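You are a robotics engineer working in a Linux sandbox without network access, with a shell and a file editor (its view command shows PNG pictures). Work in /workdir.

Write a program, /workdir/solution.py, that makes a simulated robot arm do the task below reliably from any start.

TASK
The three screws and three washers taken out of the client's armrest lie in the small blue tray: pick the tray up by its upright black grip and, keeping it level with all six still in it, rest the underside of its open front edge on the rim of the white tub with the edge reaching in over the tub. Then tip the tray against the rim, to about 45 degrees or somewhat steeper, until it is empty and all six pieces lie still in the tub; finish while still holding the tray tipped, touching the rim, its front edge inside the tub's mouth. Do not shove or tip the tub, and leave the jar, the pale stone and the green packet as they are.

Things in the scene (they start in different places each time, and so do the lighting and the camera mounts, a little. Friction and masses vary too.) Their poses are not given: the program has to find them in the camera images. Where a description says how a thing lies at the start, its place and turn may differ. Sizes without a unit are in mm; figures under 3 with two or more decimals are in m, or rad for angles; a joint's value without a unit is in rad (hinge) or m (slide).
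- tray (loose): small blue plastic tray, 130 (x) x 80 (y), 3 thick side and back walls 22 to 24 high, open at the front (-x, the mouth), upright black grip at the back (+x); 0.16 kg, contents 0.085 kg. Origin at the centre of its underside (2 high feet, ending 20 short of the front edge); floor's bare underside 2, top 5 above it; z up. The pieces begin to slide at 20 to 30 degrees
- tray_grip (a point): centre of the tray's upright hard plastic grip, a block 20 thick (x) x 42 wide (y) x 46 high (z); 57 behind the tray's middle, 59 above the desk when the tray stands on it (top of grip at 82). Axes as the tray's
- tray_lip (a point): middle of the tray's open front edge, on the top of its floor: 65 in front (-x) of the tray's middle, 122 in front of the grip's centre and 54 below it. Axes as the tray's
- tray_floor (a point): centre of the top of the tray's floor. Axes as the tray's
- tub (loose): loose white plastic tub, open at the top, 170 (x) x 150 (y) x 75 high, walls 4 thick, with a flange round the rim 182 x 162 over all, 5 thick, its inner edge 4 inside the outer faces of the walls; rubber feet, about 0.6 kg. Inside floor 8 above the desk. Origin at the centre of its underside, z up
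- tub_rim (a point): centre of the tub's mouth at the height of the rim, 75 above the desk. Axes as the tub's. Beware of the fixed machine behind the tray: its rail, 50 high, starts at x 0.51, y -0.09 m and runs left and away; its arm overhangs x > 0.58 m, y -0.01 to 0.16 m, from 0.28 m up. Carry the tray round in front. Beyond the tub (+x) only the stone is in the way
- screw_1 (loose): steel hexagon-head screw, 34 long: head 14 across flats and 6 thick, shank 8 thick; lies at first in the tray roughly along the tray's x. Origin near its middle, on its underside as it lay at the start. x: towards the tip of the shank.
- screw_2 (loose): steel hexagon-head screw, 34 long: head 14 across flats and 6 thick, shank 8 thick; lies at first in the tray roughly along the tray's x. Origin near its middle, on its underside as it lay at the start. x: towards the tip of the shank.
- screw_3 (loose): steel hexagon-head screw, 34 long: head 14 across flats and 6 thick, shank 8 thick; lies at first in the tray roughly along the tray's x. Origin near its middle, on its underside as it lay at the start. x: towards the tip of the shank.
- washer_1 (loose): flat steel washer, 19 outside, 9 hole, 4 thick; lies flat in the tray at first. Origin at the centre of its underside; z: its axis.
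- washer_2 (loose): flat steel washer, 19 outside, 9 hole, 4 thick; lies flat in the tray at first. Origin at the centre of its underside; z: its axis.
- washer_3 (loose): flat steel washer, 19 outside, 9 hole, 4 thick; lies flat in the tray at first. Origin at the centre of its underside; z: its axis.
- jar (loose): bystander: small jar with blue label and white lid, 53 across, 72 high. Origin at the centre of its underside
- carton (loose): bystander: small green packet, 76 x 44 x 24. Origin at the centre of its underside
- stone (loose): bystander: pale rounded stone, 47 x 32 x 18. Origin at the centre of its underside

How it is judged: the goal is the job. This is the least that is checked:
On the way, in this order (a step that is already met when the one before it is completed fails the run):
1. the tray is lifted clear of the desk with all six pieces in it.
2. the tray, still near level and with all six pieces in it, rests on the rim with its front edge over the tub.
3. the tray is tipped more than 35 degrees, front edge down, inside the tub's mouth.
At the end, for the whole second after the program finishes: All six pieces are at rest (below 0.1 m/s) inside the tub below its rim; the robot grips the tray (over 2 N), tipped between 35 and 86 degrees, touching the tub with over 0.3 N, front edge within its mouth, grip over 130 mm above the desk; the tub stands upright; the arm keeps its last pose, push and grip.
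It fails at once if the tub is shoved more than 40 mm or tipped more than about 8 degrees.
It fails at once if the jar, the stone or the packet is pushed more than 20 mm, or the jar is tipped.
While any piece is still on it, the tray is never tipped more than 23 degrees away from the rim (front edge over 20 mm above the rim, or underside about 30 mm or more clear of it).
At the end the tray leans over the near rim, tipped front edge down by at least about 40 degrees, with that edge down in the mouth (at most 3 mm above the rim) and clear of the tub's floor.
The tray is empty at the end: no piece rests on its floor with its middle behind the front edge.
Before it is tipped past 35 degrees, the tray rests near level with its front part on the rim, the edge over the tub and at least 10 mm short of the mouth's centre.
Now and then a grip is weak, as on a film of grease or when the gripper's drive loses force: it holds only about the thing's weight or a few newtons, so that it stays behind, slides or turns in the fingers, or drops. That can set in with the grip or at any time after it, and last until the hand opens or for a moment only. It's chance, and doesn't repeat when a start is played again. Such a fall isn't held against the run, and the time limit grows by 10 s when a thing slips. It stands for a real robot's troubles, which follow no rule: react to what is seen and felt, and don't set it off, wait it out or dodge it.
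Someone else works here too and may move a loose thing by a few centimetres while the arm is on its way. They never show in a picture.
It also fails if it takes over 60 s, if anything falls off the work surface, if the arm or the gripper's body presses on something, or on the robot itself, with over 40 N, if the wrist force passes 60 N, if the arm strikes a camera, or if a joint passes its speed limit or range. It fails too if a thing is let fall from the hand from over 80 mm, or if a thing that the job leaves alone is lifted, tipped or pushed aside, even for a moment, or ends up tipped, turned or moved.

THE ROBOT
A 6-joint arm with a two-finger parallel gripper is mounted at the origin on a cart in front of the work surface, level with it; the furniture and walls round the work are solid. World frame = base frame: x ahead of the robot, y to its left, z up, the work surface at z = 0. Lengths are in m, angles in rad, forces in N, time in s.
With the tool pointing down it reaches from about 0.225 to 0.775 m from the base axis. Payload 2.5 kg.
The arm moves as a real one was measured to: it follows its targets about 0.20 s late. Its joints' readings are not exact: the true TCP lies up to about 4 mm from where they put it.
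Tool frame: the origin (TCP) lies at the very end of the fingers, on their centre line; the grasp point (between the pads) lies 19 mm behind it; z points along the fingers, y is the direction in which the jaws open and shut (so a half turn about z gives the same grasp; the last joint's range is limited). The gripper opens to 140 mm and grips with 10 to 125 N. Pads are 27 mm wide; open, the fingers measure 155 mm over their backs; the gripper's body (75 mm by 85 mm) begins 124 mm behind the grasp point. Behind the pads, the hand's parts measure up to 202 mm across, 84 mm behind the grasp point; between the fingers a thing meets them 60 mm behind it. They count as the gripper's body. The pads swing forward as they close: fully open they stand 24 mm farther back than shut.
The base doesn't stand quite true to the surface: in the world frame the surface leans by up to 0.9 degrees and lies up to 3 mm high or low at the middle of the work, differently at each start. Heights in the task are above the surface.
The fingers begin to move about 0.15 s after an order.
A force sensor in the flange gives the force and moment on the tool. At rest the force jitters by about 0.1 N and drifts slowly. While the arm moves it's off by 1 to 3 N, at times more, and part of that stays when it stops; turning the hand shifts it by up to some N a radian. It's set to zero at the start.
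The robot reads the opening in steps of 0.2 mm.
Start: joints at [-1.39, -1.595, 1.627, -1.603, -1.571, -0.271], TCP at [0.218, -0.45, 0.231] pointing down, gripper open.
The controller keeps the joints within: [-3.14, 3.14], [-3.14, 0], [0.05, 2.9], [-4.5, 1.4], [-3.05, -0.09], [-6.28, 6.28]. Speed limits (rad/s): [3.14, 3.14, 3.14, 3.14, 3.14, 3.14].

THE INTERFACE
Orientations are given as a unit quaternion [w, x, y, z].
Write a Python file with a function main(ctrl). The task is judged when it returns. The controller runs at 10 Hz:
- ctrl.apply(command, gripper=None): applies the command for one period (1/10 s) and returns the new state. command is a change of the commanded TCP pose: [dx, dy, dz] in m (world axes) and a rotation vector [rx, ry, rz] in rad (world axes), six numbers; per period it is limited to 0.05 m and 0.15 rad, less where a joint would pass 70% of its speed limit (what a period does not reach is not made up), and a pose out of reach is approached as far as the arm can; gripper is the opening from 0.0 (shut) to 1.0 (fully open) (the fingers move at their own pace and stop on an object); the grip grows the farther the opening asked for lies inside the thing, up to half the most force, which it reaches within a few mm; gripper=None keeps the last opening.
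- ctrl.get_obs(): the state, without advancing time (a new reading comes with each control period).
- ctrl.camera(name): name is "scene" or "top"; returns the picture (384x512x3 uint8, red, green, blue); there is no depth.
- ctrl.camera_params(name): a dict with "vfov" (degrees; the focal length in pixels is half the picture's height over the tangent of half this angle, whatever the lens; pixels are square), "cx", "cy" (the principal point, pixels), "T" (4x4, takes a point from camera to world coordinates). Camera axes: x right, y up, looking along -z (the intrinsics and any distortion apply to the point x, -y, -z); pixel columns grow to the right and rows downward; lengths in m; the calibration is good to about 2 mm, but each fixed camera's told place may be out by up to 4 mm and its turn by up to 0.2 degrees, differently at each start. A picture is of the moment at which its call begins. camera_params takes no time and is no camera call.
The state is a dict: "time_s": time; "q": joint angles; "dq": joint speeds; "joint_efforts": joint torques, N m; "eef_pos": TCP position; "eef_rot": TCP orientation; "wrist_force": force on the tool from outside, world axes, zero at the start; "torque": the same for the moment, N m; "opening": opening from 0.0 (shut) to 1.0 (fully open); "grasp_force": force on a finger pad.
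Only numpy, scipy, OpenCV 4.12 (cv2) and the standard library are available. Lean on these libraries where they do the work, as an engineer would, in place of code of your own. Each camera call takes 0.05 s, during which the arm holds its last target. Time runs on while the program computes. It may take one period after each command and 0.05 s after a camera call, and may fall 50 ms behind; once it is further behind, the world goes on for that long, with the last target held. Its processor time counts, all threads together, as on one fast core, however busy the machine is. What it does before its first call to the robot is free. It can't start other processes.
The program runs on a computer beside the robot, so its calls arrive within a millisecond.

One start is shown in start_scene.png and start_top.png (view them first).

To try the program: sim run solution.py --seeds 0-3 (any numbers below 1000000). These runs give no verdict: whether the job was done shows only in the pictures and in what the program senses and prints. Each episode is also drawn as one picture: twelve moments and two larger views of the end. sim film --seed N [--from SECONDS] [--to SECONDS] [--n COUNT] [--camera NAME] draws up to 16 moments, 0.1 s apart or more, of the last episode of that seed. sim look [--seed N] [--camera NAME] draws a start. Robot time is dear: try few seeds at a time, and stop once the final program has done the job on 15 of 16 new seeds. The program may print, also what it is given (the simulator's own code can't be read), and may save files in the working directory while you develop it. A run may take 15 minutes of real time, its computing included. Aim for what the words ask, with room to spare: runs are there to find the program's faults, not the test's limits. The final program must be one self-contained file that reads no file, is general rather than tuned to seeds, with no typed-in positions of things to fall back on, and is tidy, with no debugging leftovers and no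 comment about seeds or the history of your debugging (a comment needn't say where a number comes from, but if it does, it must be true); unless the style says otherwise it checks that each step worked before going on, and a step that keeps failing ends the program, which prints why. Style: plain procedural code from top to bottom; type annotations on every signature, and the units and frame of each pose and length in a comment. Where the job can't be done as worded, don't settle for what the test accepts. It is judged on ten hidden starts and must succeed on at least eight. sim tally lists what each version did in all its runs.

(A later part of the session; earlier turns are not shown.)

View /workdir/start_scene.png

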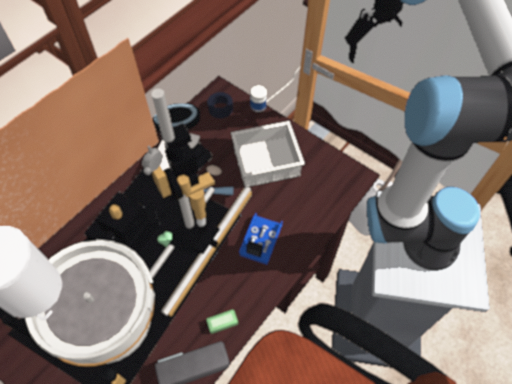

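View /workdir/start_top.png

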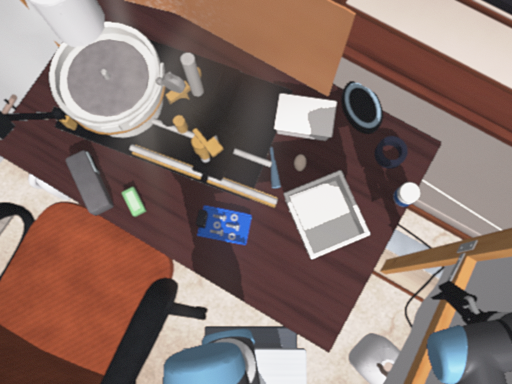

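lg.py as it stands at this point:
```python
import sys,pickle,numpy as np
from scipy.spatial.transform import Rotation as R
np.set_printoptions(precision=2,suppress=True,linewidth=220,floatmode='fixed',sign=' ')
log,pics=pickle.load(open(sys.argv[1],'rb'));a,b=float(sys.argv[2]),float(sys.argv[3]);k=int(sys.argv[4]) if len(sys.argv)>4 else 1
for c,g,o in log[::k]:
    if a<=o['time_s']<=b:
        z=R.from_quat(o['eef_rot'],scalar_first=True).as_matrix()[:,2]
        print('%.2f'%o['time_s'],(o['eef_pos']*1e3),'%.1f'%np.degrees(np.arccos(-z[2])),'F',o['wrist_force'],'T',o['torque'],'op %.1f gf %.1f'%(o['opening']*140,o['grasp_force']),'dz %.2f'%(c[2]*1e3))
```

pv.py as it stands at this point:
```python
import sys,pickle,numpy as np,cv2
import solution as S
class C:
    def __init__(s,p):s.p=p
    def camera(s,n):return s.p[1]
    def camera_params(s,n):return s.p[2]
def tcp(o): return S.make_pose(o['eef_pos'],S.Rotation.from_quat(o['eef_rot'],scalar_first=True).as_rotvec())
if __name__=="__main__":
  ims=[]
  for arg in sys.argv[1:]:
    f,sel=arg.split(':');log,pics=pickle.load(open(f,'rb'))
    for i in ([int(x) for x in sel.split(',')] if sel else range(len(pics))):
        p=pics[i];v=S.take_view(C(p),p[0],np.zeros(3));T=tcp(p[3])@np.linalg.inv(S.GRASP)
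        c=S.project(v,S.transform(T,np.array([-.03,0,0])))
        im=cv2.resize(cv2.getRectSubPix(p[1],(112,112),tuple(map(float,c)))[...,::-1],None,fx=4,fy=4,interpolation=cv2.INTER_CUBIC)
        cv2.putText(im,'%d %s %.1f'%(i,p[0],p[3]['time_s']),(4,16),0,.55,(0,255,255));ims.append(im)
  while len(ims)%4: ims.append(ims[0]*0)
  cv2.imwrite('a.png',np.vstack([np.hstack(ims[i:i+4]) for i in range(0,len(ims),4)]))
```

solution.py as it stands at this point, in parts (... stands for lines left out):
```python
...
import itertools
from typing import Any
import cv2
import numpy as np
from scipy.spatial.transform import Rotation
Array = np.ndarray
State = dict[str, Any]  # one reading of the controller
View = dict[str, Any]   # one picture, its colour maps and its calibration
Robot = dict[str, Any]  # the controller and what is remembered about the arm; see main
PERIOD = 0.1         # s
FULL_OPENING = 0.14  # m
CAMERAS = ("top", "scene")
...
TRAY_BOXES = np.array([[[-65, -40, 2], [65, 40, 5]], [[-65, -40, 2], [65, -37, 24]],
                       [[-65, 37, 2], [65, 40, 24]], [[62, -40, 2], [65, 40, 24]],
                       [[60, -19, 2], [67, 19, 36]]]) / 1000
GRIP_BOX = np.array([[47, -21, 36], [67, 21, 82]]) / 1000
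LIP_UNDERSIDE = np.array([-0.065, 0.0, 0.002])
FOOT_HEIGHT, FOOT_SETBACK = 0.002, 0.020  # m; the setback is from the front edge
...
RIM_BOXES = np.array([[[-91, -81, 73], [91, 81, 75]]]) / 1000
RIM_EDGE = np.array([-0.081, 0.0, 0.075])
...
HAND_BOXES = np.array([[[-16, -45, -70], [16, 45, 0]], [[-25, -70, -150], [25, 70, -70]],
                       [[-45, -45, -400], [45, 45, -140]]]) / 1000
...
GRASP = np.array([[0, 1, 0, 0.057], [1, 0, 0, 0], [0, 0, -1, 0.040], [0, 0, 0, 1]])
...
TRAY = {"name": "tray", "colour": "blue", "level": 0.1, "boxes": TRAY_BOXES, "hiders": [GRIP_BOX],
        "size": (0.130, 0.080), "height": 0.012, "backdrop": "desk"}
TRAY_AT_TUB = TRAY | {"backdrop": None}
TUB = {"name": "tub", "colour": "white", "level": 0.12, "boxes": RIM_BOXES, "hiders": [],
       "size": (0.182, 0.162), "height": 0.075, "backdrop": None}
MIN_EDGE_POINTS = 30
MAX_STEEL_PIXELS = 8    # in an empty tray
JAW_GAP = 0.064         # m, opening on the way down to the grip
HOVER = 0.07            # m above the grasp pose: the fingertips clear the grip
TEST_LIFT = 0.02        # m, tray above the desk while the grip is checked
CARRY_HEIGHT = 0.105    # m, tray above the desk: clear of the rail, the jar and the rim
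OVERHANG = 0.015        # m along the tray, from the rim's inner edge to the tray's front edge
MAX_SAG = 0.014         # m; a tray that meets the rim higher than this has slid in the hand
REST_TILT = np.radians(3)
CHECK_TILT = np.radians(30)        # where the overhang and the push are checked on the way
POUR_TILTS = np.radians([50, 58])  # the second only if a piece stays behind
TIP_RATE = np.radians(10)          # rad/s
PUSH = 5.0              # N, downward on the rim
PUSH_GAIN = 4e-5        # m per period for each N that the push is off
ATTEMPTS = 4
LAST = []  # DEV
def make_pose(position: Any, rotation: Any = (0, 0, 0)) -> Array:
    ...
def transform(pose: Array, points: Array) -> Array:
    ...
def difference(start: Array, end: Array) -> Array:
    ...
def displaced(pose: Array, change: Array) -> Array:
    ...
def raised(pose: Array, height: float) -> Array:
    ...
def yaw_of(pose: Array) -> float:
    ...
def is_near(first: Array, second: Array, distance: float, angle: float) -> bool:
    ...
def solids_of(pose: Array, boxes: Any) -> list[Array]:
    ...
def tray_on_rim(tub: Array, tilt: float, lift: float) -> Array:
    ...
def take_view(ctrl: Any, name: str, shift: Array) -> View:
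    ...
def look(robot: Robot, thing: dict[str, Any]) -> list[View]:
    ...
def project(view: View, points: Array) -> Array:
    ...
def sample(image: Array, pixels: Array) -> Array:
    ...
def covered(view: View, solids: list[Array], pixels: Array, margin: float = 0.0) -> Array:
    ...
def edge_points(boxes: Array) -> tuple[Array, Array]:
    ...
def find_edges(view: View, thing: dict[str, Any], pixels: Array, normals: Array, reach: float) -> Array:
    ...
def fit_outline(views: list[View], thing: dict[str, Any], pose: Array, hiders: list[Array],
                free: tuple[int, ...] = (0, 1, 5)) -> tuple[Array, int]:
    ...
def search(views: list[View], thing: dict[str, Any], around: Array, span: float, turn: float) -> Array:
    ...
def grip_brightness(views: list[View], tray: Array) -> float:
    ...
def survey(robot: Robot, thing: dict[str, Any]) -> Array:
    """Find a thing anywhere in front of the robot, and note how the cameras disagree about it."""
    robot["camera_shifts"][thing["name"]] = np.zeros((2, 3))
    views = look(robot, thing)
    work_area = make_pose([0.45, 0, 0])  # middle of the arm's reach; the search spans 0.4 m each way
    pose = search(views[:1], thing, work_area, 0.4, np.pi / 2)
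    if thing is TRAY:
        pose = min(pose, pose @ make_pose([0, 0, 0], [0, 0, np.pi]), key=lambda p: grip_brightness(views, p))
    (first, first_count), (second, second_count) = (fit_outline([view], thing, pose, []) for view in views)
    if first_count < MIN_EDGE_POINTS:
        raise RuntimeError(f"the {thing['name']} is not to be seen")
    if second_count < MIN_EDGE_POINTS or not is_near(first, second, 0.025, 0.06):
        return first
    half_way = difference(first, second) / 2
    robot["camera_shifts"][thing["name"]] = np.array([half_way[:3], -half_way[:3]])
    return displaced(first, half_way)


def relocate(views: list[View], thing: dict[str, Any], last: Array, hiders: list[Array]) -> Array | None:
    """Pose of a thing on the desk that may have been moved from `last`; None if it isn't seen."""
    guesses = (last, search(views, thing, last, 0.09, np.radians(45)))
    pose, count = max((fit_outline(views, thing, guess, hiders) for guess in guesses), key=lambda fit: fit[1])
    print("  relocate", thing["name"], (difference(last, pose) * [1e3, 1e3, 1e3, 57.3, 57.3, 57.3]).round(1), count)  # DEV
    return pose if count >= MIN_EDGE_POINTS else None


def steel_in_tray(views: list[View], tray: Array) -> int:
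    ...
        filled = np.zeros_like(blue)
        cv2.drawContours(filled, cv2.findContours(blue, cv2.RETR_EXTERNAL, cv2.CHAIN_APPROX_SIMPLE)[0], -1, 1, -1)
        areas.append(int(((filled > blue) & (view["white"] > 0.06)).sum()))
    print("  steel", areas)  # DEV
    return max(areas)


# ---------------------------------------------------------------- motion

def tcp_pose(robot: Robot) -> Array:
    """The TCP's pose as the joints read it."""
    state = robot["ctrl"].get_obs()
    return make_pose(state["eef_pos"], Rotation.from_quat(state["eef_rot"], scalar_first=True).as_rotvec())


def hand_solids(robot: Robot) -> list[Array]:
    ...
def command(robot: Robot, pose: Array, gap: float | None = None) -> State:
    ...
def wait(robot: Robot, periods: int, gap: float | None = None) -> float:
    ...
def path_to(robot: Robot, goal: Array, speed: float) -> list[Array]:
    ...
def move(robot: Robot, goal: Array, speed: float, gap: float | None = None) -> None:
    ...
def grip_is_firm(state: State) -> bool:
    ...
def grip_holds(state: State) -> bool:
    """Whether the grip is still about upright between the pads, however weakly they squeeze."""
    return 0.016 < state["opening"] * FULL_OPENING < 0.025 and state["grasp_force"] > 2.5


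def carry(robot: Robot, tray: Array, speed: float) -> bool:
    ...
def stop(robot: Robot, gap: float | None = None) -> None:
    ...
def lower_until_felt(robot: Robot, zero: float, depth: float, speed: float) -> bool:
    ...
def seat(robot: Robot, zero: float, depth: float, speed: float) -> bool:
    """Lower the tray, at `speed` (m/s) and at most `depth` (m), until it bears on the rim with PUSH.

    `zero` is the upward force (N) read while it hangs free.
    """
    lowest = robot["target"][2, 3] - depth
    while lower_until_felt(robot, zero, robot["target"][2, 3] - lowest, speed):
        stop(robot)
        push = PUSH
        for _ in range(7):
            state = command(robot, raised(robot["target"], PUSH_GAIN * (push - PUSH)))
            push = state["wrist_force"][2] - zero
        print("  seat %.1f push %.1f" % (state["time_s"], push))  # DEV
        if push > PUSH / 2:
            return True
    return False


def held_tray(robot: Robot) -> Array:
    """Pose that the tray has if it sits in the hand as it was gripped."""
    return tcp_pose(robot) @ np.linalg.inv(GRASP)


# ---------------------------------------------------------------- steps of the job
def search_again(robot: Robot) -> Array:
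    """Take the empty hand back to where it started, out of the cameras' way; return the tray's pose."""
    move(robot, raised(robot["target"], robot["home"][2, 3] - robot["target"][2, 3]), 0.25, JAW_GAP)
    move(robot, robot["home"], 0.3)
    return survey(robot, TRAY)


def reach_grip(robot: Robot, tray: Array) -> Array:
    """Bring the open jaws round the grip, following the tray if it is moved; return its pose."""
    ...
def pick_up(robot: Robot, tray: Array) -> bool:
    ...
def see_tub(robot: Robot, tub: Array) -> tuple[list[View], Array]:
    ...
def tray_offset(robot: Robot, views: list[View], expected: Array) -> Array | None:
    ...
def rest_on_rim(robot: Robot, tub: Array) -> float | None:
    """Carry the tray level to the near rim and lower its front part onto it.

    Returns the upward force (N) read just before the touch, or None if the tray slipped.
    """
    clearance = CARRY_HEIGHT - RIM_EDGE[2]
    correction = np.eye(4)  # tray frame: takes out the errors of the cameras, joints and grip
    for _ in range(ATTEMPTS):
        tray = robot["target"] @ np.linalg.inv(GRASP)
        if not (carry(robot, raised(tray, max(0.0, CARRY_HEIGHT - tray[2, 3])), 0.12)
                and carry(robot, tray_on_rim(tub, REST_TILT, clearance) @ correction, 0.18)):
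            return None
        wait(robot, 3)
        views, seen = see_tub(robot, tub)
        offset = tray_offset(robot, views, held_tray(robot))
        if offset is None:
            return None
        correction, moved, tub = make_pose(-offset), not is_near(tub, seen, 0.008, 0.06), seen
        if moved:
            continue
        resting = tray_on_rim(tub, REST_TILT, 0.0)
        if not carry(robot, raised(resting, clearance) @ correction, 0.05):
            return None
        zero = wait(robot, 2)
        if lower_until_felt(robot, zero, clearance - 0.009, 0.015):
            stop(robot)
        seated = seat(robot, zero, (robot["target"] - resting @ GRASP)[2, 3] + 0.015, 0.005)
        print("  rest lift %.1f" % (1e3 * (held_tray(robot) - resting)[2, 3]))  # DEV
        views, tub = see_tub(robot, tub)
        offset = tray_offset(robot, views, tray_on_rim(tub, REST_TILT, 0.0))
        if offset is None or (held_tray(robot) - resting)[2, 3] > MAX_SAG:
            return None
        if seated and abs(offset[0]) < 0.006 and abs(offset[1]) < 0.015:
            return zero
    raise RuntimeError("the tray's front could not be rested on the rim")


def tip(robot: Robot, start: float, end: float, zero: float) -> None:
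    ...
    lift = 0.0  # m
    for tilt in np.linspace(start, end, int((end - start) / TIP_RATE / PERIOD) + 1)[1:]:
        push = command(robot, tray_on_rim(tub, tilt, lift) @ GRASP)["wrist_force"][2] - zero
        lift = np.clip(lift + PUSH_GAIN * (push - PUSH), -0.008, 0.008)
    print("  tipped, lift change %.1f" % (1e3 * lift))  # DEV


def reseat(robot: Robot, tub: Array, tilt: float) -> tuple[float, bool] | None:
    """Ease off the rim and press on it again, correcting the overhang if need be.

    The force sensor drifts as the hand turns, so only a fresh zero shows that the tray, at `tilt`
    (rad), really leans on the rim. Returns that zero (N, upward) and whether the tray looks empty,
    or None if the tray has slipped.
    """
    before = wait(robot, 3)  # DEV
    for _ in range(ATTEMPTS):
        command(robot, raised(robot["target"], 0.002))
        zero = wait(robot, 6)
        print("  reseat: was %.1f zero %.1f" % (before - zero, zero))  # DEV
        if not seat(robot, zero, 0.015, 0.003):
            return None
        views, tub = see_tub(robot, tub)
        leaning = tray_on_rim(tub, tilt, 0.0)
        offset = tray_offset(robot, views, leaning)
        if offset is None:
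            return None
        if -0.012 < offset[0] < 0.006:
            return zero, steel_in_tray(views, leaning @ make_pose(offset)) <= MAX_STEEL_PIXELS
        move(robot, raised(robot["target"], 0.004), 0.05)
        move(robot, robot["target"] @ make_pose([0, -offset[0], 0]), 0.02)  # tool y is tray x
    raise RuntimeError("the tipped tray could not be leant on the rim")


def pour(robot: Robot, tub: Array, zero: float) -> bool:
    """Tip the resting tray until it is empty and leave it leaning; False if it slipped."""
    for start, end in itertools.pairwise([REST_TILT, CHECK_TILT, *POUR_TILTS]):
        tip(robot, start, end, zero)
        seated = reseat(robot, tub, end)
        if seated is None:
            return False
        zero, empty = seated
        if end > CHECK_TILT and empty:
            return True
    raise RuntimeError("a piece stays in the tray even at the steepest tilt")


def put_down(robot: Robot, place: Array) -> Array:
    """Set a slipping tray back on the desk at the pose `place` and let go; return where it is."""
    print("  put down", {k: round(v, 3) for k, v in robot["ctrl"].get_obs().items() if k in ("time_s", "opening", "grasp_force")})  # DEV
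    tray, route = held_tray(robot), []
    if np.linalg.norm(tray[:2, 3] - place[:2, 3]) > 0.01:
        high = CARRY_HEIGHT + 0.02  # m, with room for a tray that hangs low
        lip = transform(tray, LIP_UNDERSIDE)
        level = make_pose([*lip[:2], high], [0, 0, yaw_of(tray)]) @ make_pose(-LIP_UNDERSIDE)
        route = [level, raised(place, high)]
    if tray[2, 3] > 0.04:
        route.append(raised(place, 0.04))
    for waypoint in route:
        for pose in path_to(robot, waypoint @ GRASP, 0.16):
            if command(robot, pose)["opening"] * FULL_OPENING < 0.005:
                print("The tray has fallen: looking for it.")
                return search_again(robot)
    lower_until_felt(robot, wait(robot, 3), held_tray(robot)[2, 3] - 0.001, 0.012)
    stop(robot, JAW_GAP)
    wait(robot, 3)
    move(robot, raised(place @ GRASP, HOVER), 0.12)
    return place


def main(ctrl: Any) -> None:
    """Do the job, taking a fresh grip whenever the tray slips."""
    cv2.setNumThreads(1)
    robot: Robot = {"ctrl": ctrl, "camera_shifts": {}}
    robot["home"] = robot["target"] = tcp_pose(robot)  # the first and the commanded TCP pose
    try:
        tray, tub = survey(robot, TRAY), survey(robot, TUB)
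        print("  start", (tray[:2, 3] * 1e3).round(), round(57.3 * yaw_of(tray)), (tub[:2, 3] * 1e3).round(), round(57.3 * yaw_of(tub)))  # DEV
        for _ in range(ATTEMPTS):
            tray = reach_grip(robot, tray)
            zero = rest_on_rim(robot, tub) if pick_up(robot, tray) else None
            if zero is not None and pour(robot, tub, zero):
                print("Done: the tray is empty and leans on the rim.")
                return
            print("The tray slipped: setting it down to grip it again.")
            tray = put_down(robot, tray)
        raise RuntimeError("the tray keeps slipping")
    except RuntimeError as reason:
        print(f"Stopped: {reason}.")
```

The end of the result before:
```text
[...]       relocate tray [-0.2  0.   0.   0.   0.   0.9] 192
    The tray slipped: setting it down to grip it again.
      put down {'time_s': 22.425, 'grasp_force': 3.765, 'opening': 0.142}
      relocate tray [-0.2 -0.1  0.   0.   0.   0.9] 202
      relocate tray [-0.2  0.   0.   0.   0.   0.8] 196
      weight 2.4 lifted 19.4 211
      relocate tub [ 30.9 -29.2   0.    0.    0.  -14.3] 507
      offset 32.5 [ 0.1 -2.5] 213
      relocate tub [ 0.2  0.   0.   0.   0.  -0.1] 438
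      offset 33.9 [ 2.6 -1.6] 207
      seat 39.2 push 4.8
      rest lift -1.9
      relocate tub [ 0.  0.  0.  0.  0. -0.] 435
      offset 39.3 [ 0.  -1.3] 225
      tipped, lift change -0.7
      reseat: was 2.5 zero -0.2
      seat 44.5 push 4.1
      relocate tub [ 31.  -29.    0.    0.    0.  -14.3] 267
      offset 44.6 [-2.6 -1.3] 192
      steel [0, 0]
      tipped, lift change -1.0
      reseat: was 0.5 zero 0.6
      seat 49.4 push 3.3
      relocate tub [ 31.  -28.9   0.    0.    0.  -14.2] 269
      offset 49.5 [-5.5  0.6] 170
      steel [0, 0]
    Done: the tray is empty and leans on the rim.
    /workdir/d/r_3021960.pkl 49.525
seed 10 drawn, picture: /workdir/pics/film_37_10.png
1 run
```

```bash
cd /workdir; python3 lg.py d/r_3021960.pkl 10.6 25.5 2| cut -c1-130; python3 pv.py d/r_2858300.pkl:10,11,22,23,26,27 d/r_3021960.pkl:12,13; 
```

View /workdir/pics/film_36_9.png

View /workdir/a.png

```text
10.72 [ 391.52   37.39  146.96] 1.3 F [ 1.41  2.10 -1.90] T [ 0.04  0.03 -0.07] op 18.7 gf 60.8 dz 0.28
10.93 [378.99  -9.34 147.52] 1.6 F [ 1.29  3.10 -2.57] T [ 0.02  0.02 -0.07] op 18.7 gf 60.8 dz 0.28
11.12 [366.25 -56.35 148.07] 1.9 F [ 1.61  1.72 -0.94] T [-0.04 -0.02 -0.07] op 19.7 gf 15.0 dz 0.27
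11.32 [356.70 -88.75 148.93] 2.1 F [ 0.34 -0.07 -2.38] T [-0.29  0.08 -0.05] op 18.5 gf 66.8 dz 2.63
11.53 [357.67 -83.58 153.15] 1.5 F [ 0.52  0.80 -2.39] T [-0.06  0.05 -0.04] op 18.5 gf 66.7 dz 3.60
11.72 [362.19 -66.72 159.29] 0.6 F [ 0.67  1.62 -1.86] T [ 0.10  0.05 -0.05] op 18.5 gf 66.8 dz 0.96
11.93 [364.66 -57.10 162.31] 0.1 F [ 0.87  1.40 -2.51] T [-0.01  0.09 -0.06] op 18.5 gf 66.7 dz 0.04
12.12 [367.32 -47.30 162.86] 0.0 F [ 1.10  0.90 -2.31] T [-0.05  0.12 -0.07] op 18.5 gf 66.7 dz 0.08
12.32 [372.73 -28.06 163.10] 0.0 F [ 1.28  1.10 -1.99] T [-0.03  0.11 -0.07] op 18.5 gf 66.7 dz 0.12
12.53 [ 380.82    0.75  163.32] 0.0 F [ 0.86  0.89 -2.43] T [-0.02  0.11 -0.06] op 18.5 gf 66.7 dz 0.14
12.72 [ 390.84   36.50  163.68] 0.0 F [ 2.01  1.45 -2.47] T [ 0.01  0.10 -0.08] op 18.5 gf 66.7 dz 0.16
12.93 [ 401.71   75.95  164.04] 0.0 F [ 2.70  1.28 -1.79] T [ 0.05  0.10 -0.09] op 18.5 gf 66.7 dz 0.15
13.12 [ 412.41  115.18  164.39] 0.0 F [ 2.40  2.35 -2.46] T [ 0.10  0.08 -0.08] op 18.5 gf 66.7 dz 0.13
13.32 [ 421.84  150.38  164.63] 0.0 F [ 3.18  1.73 -2.37] T [ 0.12  0.08 -0.07] op 18.5 gf 66.7 dz 0.10
13.53 [ 429.15  178.14  164.77] 0.0 F [ 3.28  2.33 -1.83] T [ 0.15  0.08 -0.09] op 18.5 gf 66.7 dz 0.06
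13.72 [ 433.71  195.53  164.82] 0.0 F [ 3.25  2.10 -2.09] T [ 0.17  0.07 -0.08] op 18.5 gf 66.7 dz 0.01
13.93 [ 435.44  201.93  163.32] 0.0 F [ 3.32  1.95 -1.62] T [ 0.11  0.07 -0.08] op 18.5 gf 66.8 dz -7.38
14.12 [ 435.89  203.04  151.00] 0.0 F [ 3.24  1.65 -1.42] T [ 0.09  0.08 -0.07] op 18.5 gf 66.8 dz -13.87
14.32 [ 436.03  203.21  126.69] 0.0 F [ 3.30  2.24 -1.93] T [ 0.07  0.08 -0.06] op 18.5 gf 66.7 dz -13.87
14.53 [ 435.88  203.20  100.53] 0.1 F [ 3.00  1.75 -2.41] T [ 0.08  0.09 -0.09] op 18.5 gf 66.7 dz -7.38
14.72 [ 435.63  203.16   84.56] 0.1 F [ 3.21  1.94 -2.43] T [ 0.09  0.09 -0.07] op 18.5 gf 66.7 dz 0.00
14.93 [ 435.63  203.18   80.53] 0.0 F [ 3.38  1.93 -2.51] T [ 0.07  0.09 -0.08] op 18.5 gf 66.7 dz 0.00
15.12 [ 435.63  203.19   79.32] 0.0 F [ 3.51  1.67 -2.25] T [ 0.08  0.09 -0.09] op 18.5 gf 66.7 dz -1.20
15.32 [ 435.65  203.18   77.23] 0.0 F [ 3.30  1.76 -2.34] T [ 0.07  0.08 -0.10] op 18.5 gf 66.7 dz -1.20
15.53 [ 435.61  203.18   74.83] 0.0 F [ 3.43  1.76 -2.07] T [ 0.08  0.08 -0.10] op 18.5 gf 66.7 dz -1.20
15.72 [ 435.67  203.17   72.49] 0.0 F [ 3.15  1.81 -1.97] T [ 0.08  0.10 -0.10] op 18.5 gf 66.7 dz -1.20
15.93 [ 435.64  203.18   70.08] 0.0 F [ 3.46  1.53 -2.07] T [ 0.09  0.09 -0.08] op 18.5 gf 66.7 dz -1.20
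16.12 [ 435.65  203.18   67.70] 0.0 F [ 3.26  1.76 -2.04] T [ 0.08  0.08 -0.07] op 18.5 gf 66.7 dz -1.20
16.32 [ 435.65  203.18   65.29] 0.0 F [ 3.41  1.69 -2.18] T [ 0.07  0.10 -0.08] op 18.5 gf 66.7 dz -1.20
16.52 [ 435.67  203.17   62.89] 0.0 F [ 3.36  1.85 -2.09] T [ 0.07  0.09 -0.08] op 18.5 gf 66.7 dz -1.20
16.73 [ 435.66  203.19   60.51] 0.0 F [ 3.48  2.11 -1.87] T [ 0.09  0.08 -0.07] op 18.5 gf 66.7 dz -1.20
16.93 [ 435.67  203.21   58.11] 0.0 F [ 3.50  1.84 -1.78] T [ 0.08  0.07 -0.08] op 18.5 gf 66.7 dz -1.20
17.12 [ 435.66  203.14   55.69] 0.0 F [ 2.85  1.66 -1.98] T [ 0.09  0.07 -0.08] op 18.5 gf 66.7 dz -1.20
17.32 [ 435.68  203.19   53.31] 0.0 F [ 3.17  1.50 -2.36] T [ 0.07  0.08 -0.08] op 18.5 gf 66.7 dz -1.20
17.52 [ 435.65  203.19   50.89] 0.0 F [ 3.41  1.85 -2.23] T [ 0.07  0.07 -0.08] op 18.5 gf 66.7 dz -1.20
17.73 [ 435.66  203.16   48.50] 0.0 F [ 3.03  1.83 -2.04] T [ 0.08  0.09 -0.09] op 18.5 gf 66.7 dz -1.20
17.93 [ 435.65  203.19   46.10] 0.0 F [ 3.43  1.53 -2.15] T [ 0.08  0.08 -0.10] op 18.5 gf 66.7 dz -1.20
18.12 [ 435.63  203.16   43.66] 0.0 F [ 3.18  1.80 -2.16] T [ 0.07  0.09 -0.08] op 18.5 gf 66.7 dz -1.20
18.32 [ 435.74  203.15   42.97] 0.0 F [ 3.47  1.89  0.15] T [-0.01  0.06 -0.08] op 28.5 gf 0.0 dz 0.00
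18.52 [ 435.83  203.19   43.56] 0.0 F [ 3.32  1.67 -0.06] T [-0.01  0.06 -0.08] op 63.9 gf 0.0 dz 0.00
18.73 [ 435.78  203.15   44.89] 0.0 F [ 3.32  1.90 -0.64] T [-0.01  0.06 -0.08] op 64.1 gf 0.0 dz 5.76
18.93 [ 435.79  203.14   54.46] 0.0 F [ 2.73  1.92 -0.69] T [-0.02  0.07 -0.08] op 64.1 gf 0.0 dz 10.82
19.12 [ 435.95  203.21   73.39] 0.0 F [ 3.02  2.19 -0.65] T [-0.03  0.06 -0.07] op 64.1 gf 0.0 dz 10.82
19.32 [ 436.08  203.22   93.78] 0.0 F [ 3.30  2.04 -0.16] T [-0.01  0.07 -0.07] op 64.1 gf 0.0 dz 5.76
19.52 [ 436.03  203.21  106.37] 0.0 F [ 2.88  1.63  0.05] T [-0.03  0.06 -0.08] op 64.1 gf 0.0 dz 0.00
19.73 [ 435.88  203.16  109.53] 0.0 F [ 3.60  1.80 -0.56] T [-0.03  0.08 -0.07] op 64.1 gf 0.0 dz 0.00
19.93 [ 435.84  203.18  109.96] 0.0 F [ 3.14  1.74 -0.29] T [-0.03  0.07 -0.08] op 64.1 gf 0.0 dz 0.00
20.23 [ 435.81  203.16  109.94] 0.0 F [ 3.27  1.66 -0.32] T [-0.02  0.06 -0.08] op 64.1 gf 0.0 dz -1.02
20.43 [ 435.90  203.19  107.65] 0.0 F [ 3.02  2.08  0.27] T [-0.02  0.05 -0.07] op 64.1 gf 0.0 dz -4.79
20.62 [ 435.89  203.20   99.34] 0.0 F [ 3.15  1.39  0.44] T [-0.01  0.05 -0.08] op 64.1 gf 0.0 dz -7.47
20.82 [ 435.95  203.20   85.69] 0.0 F [ 3.83  1.30  0.19] T [-0.01  0.07 -0.10] op 64.1 gf 0.0 dz -8.44
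21.02 [ 435.91  203.20   69.62] 0.0 F [ 3.42  1.66  0.51] T [-0.00  0.06 -0.08] op 64.1 gf 0.0 dz -7.47
21.23 [ 435.90  203.16   54.82] 0.0 F [ 3.33  1.24 -0.01] T [-0.01  0.07 -0.09] op 64.1 gf 0.0 dz -4.79
21.43 [ 435.86  203.16   44.67] 0.0 F [ 3.28  1.87 -0.19] T [-0.02  0.05 -0.09] op 64.1 gf 0.0 dz -1.02
21.73 [ 435.78  203.17   40.28] 0.0 F [ 3.38  1.52  0.11] T [-0.00  0.05 -0.09] op 64.1 gf 0.0 dz 0.00
21.93 [ 435.83  203.16   40.08] 0.0 F [ 3.11  1.61  0.00] T [-0.01  0.05 -0.08] op 54.1 gf 0.0 dz 0.00
22.12 [ 435.92  203.12   40.20] 0.0 F [ 2.23  0.71  3.99] T [-0.32  0.40 -0.09] op 18.7 gf 60.9 dz 0.00
22.43 [ 435.82  203.20   40.09] 0.0 F [ 3.51  1.75 -0.17] T [ 0.08  0.03 -0.08] op 19.9 gf 3.8 dz 0.99
22.62 [ 435.80  203.18   40.75] 0.0 F [ 3.34  1.63  0.14] T [ 0.07  0.09 -0.08] op 19.9 gf 3.3 dz 0.00
22.82 [ 435.80  203.17   40.97] 0.0 F [ 3.50  1.65 -0.05] T [ 0.06  0.08 -0.09] op 19.9 gf 3.2 dz -0.06
23.02 [ 435.80  203.16   40.97] 0.0 F [ 3.30  1.52  0.16] T [-0.01  0.06 -0.08] op 54.7 gf 0.0 dz 0.00
23.23 [ 435.77  203.17   41.06] 0.0 F [ 3.26  1.70 -0.04] T [-0.02  0.06 -0.09] op 64.1 gf 0.0 dz 2.08
23.43 [ 435.72  203.12   45.70] 0.0 F [ 3.42  1.69 -0.91] T [-0.02  0.06 -0.08] op 64.1 gf 0.0 dz 9.19
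23.62 [ 435.86  203.20   61.20] 0.0 F [ 3.23  1.77 -0.29] T [-0.03  0.06 -0.07] op 64.1 gf 0.0 dz 11.99
23.82 [ 436.05  203.21   82.94] 0.0 F [ 3.05  1.86 -0.66] T [-0.03  0.08 -0.08] op 64.1 gf 0.0 dz 9.19
24.02 [ 436.08  203.19  101.16] 0.0 F [ 3.08  1.82 -0.10] T [-0.02  0.06 -0.07] op 64.1 gf 0.0 dz 2.08
24.23 [ 435.94  203.20  108.56] 0.0 F [ 3.41  1.93 -0.19] T [-0.03  0.07 -0.09] op 64.1 gf 0.0 dz 0.00
24.43 [ 435.87  203.17  109.84] 0.0 F [ 3.46  1.96 -0.26] T [-0.02  0.07 -0.09] op 64.1 gf 0.0 dz 0.00
24.62 [ 435.86  203.18  110.04] 0.0 F [ 3.41  1.58 -0.00] T [-0.03  0.07 -0.09] op 64.1 gf 0.0 dz 0.00
24.93 [ 435.85  203.19  109.44] 0.0 F [ 3.62  1.95  0.15] T [-0.01  0.06 -0.09] op 64.1 gf 0.0 dz -2.99
25.12 [ 435.87  203.18  104.26] 0.0 F [ 3.49  2.10 -0.23] T [-0.03  0.07 -0.08] op 64.1 gf 0.0 dz -6.32
25.32 [ 435.95  203.19   93.06] 0.0 F [ 3.39  1.44  0.28] T [-0.00  0.05 -0.08] op 64.1 gf 0.0 dz -8.19
```

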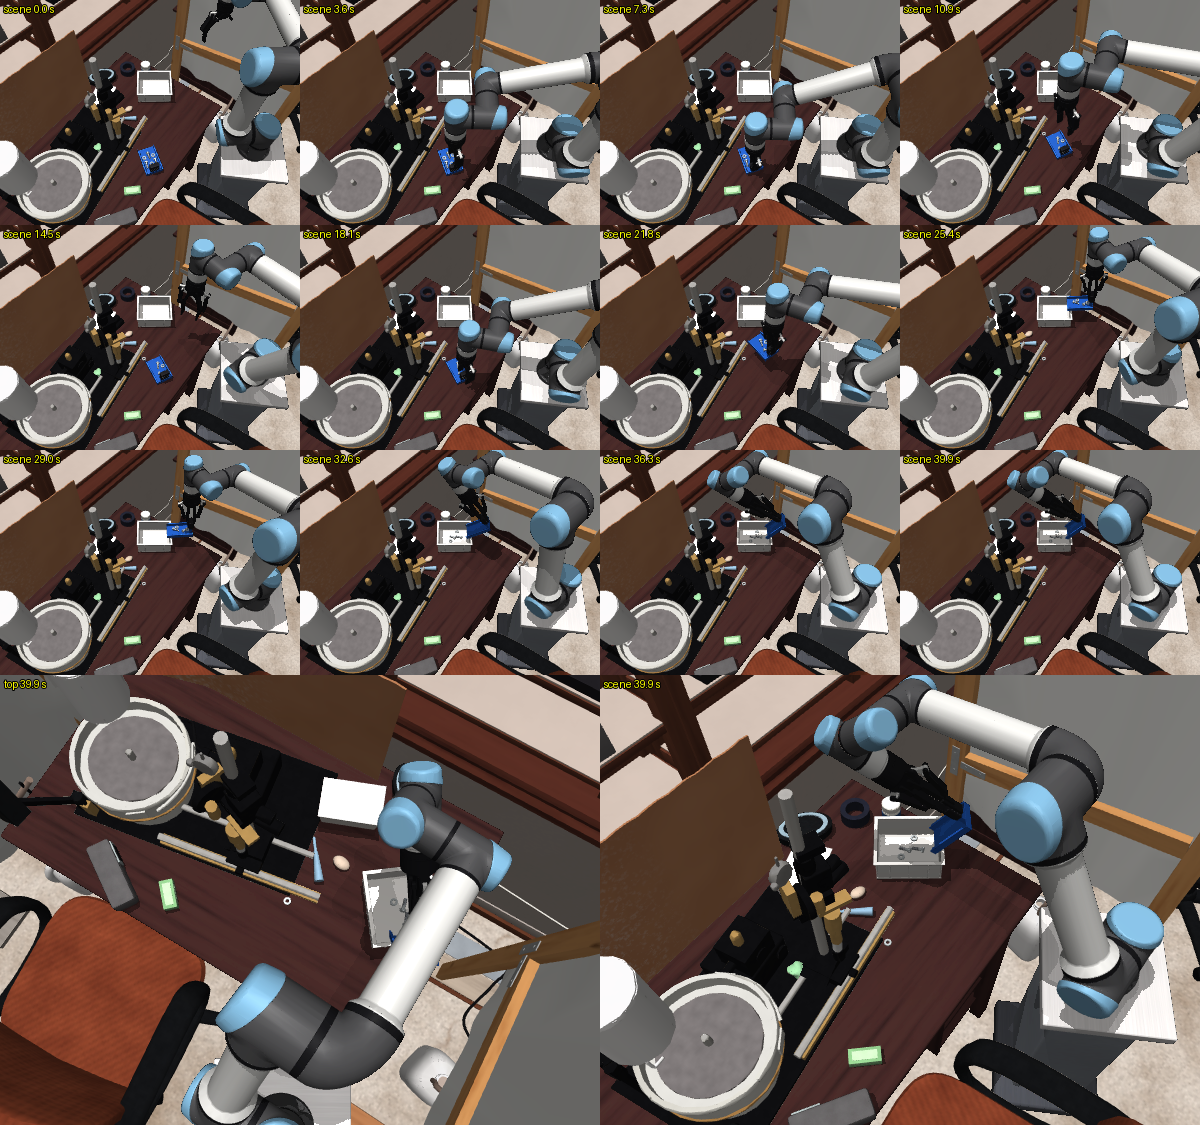

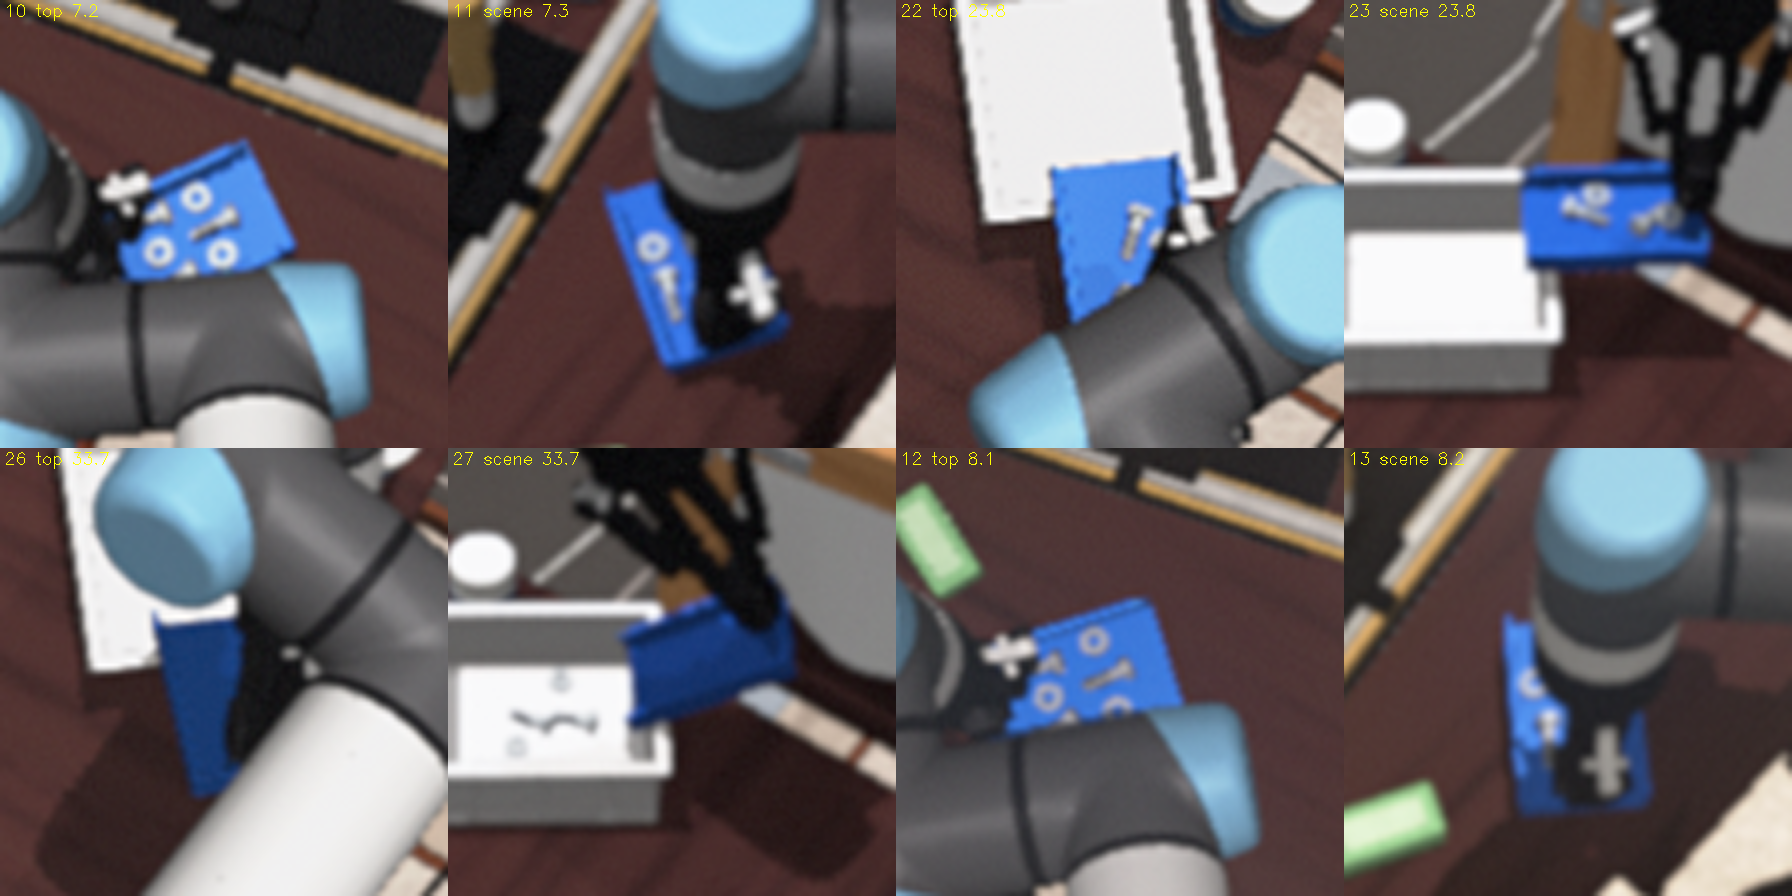

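```bash
cd /workdir; python3 - <<'E'
s=open('solution.py').read()
def rep(a,b):
    global s
    assert s.count(a)==1,(a,s.count(a)); s=s.replace(a,b)
rep('''# ---------------------------------------------------------------- motion
''','''def steel_on_desk(view: View, first: View) -> bool:
    """Whether something small and bright lies on bare desk that wasn't there in the view `first`."""
    count, labels, stats, _ = cv2.connectedComponentsWithStats((view["white"] > 0.12).astype(np.uint8))
    for label in range(1, count):
        if 12 <= stats[label, cv2.CC_STAT_AREA] <= 110:  # pixels: a piece, but not the stone
            blob = (labels == label).astype(np.uint8)
            ring = cv2.dilate(blob, None, iterations=4) > cv2.dilate(blob, None, iterations=2)
            if view["desk"][ring].mean() > 0.6 and np.median(first["white"][blob > 0]) < 0.07:
                return True
    return False


# ---------------------------------------------------------------- motion
''')
rep('''    move(robot, robot["home"], 0.3)
    return survey(robot, TRAY)
''','''    move(robot, robot["home"], 0.3)
    wait(robot, 2)
    if steel_on_desk(take_view(robot["ctrl"], "top", np.zeros(3)), robot["first_view"]):
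        raise RuntimeError("a piece has spilt onto the desk, so the tray no longer holds all six")
    return survey(robot, TRAY)
''')
rep('''    robot: Robot = {"ctrl": ctrl, "camera_shifts": {}}
    robot["home"] = robot["target"] = tcp_pose(robot)  # the first and the commanded TCP pose
''','''    robot: Robot = {"ctrl": ctrl, "camera_shifts": {}, "first_view": take_view(ctrl, "top", np.zeros(3))}
    robot["home"] = robot["target"] = tcp_pose(robot)  # the first and the commanded TCP pose, world
''')
rep('''        pose = min(pose, pose @ make_pose([0, 0, 0], [0, 0, np.pi]), key=lambda p: grip_brightness(views, p))
''','''        half_turned = pose @ make_pose([0, 0, 0], [0, 0, np.pi])
        if grip_brightness(views, half_turned) < grip_brightness(views, pose):
            pose = half_turned
''')
rep('''    guesses = (last, search(views, thing, last, 0.09, np.radians(45)))
    pose, count = max((fit_outline(views, thing, guess, hiders) for guess in guesses), key=lambda fit: fit[1])
''','''    pose, count = fit_outline(views, thing, last, hiders)
    moved, moved_count = fit_outline(views, thing, search(views, thing, last, 0.09, np.radians(45)), hiders)
    if moved_count > count:
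        pose, count = moved, moved_count
''')
rep('''        if push > PUSH / 2:
            return True
    return False
''','''        if not grip_holds(state):
            return False
        if push > PUSH / 2:
            return True
    return False
''')
rep('''def held_tray(robot: Robot) -> Array:''','''def commanded_tray(robot: Robot) -> Array:
    """Pose that the held tray is being sent to."""
    return robot["target"] @ np.linalg.inv(GRASP)


def held_tray(robot: Robot) -> Array:''')
rep('''        tray = robot["target"] @ np.linalg.inv(GRASP)
        if not (carry''','''        tray = commanded_tray(robot)
        if not (carry''')
rep('''(robot["target"] - resting @ GRASP)[2, 3] + 0.015''','''(commanded_tray(robot) - resting)[2, 3] + 0.015''')
a=s.index("def tip(");b=s.index("def reseat(")
s=s[:a]+'''def tip(robot: Robot, start: float, end: float, zero: float) -> bool:
    """Turn the resting tray about the rim from tilt `start` to `end` (rad); False if it slipped.

    Its height is steered to keep the upward force at PUSH over the free reading `zero` (N).
    """
    tub = commanded_tray(robot) @ np.linalg.inv(tray_on_rim(np.eye(4), start, 0.0))  # as it is felt
    lift = 0.0  # m, world z
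    for tilt in np.linspace(start, end, int((end - start) / TIP_RATE / PERIOD) + 1)[1:]:
        state = command(robot, tray_on_rim(tub, tilt, lift) @ GRASP)
        if not grip_holds(state):
            return False
        lift = np.clip(lift + PUSH_GAIN * (state["wrist_force"][2] - zero - PUSH), -0.008, 0.008)
    print("  tipped, lift change %.1f" % (1e3 * lift))  # DEV
    return True


'''+s[b:]
rep('''    before = wait(robot, 3)  # DEV
''','''    before = robot["ctrl"].get_obs()["wrist_force"][2]  # DEV
''')
rep('''raised(robot["target"], 0.002))
        zero = wait(robot, 6)''','''raised(robot["target"], 0.0025))
        zero = wait(robot, 6)''')
rep('''        tip(robot, start, end, zero)
        seated = reseat(robot, tub, end)
''','''        seated = reseat(robot, tub, end) if tip(robot, start, end, zero) else None
''')
rep('''    tray, route = held_tray(robot), []''','''    tray, route = commanded_tray(robot), []  # route: tray poses''')
rep('''    lower_until_felt(robot, wait(robot, 3), held_tray(robot)[2, 3] - 0.001, 0.012)
    stop(robot, JAW_GAP)
    wait(robot, 3)
    move(robot, raised(place @ GRASP, HOVER), 0.12)
    return place
''','''    upright = robot["ctrl"].get_obs()["opening"] * FULL_OPENING < 0.028  # else it may have spilt
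    lower_until_felt(robot, wait(robot, 3), commanded_tray(robot)[2, 3] - 0.001, 0.012)
    stop(robot, JAW_GAP)
    wait(robot, 3)
    return place if upright else search_again(robot)
''')
rep('''state["grasp_force"] > 2.5''','''state["grasp_force"] > 2.0''')
open('solution.py','w').write(s)
s=open('dev.py').read()
s=s.replace("        return o\n","        if 'lie' in F and s.t0 is not None and not s.over and F['lie']<=t-s.t0<F['lie']+.25: o=dict(o,grasp_force=1.0)\n        return o\n")
open('dev.py','w').write(s)
E
python3 - <<'E'
import pickle,glob,os,numpy as np,solution as S
from pv import C
V=lambda p:S.take_view(C(p),p[0],np.zeros(3))
log,pics=pickle.load(open('d/r_2858300.pkl','rb'))
print([(i,round(p[3]['time_s'],1),S.steel_on_desk(V(p),V(pics[0]))) for i,p in enumerate(pics) if p[0]=='top'])
for f in glob.glob('d/r_*.pkl'):
    log,pics=pickle.load(open(f,'rb'));print(''.join(str(int(S.steel_on_desk(V(p),V(pics[0])))) for p in pics if p[0]=='top'),end=' ')
E
echo '{"lie":19.6}' > fault.json; sim run dev.py --seeds 13; rm fault.json
```

```text
[(0, 0.0, False), (2, 0.1, False), (4, 3.9, False), (6, 5.4, False), (8, 6.1, False), (10, 7.2, False), (12, 12.9, True), (14, 16.4, True), (16, 17.9, True), (18, 18.6, True), (20, 19.7, True), (22, 23.8, True), (24, 28.4, True), (26, 33.7, True), (28, 38.4, True)]
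0000000 0000000 000000111111111 0000000010 0000000 00000000 0000000000000000000 0000000 0000000000 0000000 0000001000 0000010 0001110000 0000000000 000000000 seed 13: ran (29.09 s, 0.54 s of it while the program computed)
  peaks (forces smoothed over 0.04 s; joint_speed as a share of its limit): {'wrist_N': 5.35, 'joint_speed': 0.65}
  printed:
      start [437. 186.] 60 [ 403. -208.] -20
      relocate tray [-0.1  0.1  0.   0.   0.  -0.5] 169
      relocate tray [ 0.2  0.2  0.   0.   0.  -0.2] 196
      weight 2.5 lifted 18.9 187
      relocate tub [ 0. -0.  0.  0.  0. -0.] 458
      offset 12.8 [ 3.3 -1.7] 215
      seat 17.8 push 4.6
      rest lift -0.5
      relocate tub [ 0. -0.  0.  0.  0.  0.] 463
      offset 18.0 [0.5 0.1] 226
      tipped, lift change -1.3
      reseat: was 1.0 zero -1.2
      seat 23.1 push 4.7
      relocate tub [-0.  -0.4  0.   0.   0.   0.2] 284
      offset 23.2 [-2.  -1.8] 148
      steel [0, 0]
      tipped, lift change -1.2
      reseat: was 3.5 zero -1.3
      seat 27.6 push 4.4
      relocate tub [-0.2  0.5  0.   0.   0.  -0.2] 286
      offset 27.8 [-6.2  2.6] 197
      steel [0, 0]
    Done: the tray is empty and leans on the rim.
    /workdir/d/r_3112242.pkl 27.7917
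seed 13 drawn, picture: /workdir/pics/film_38_13.png
1 run
```

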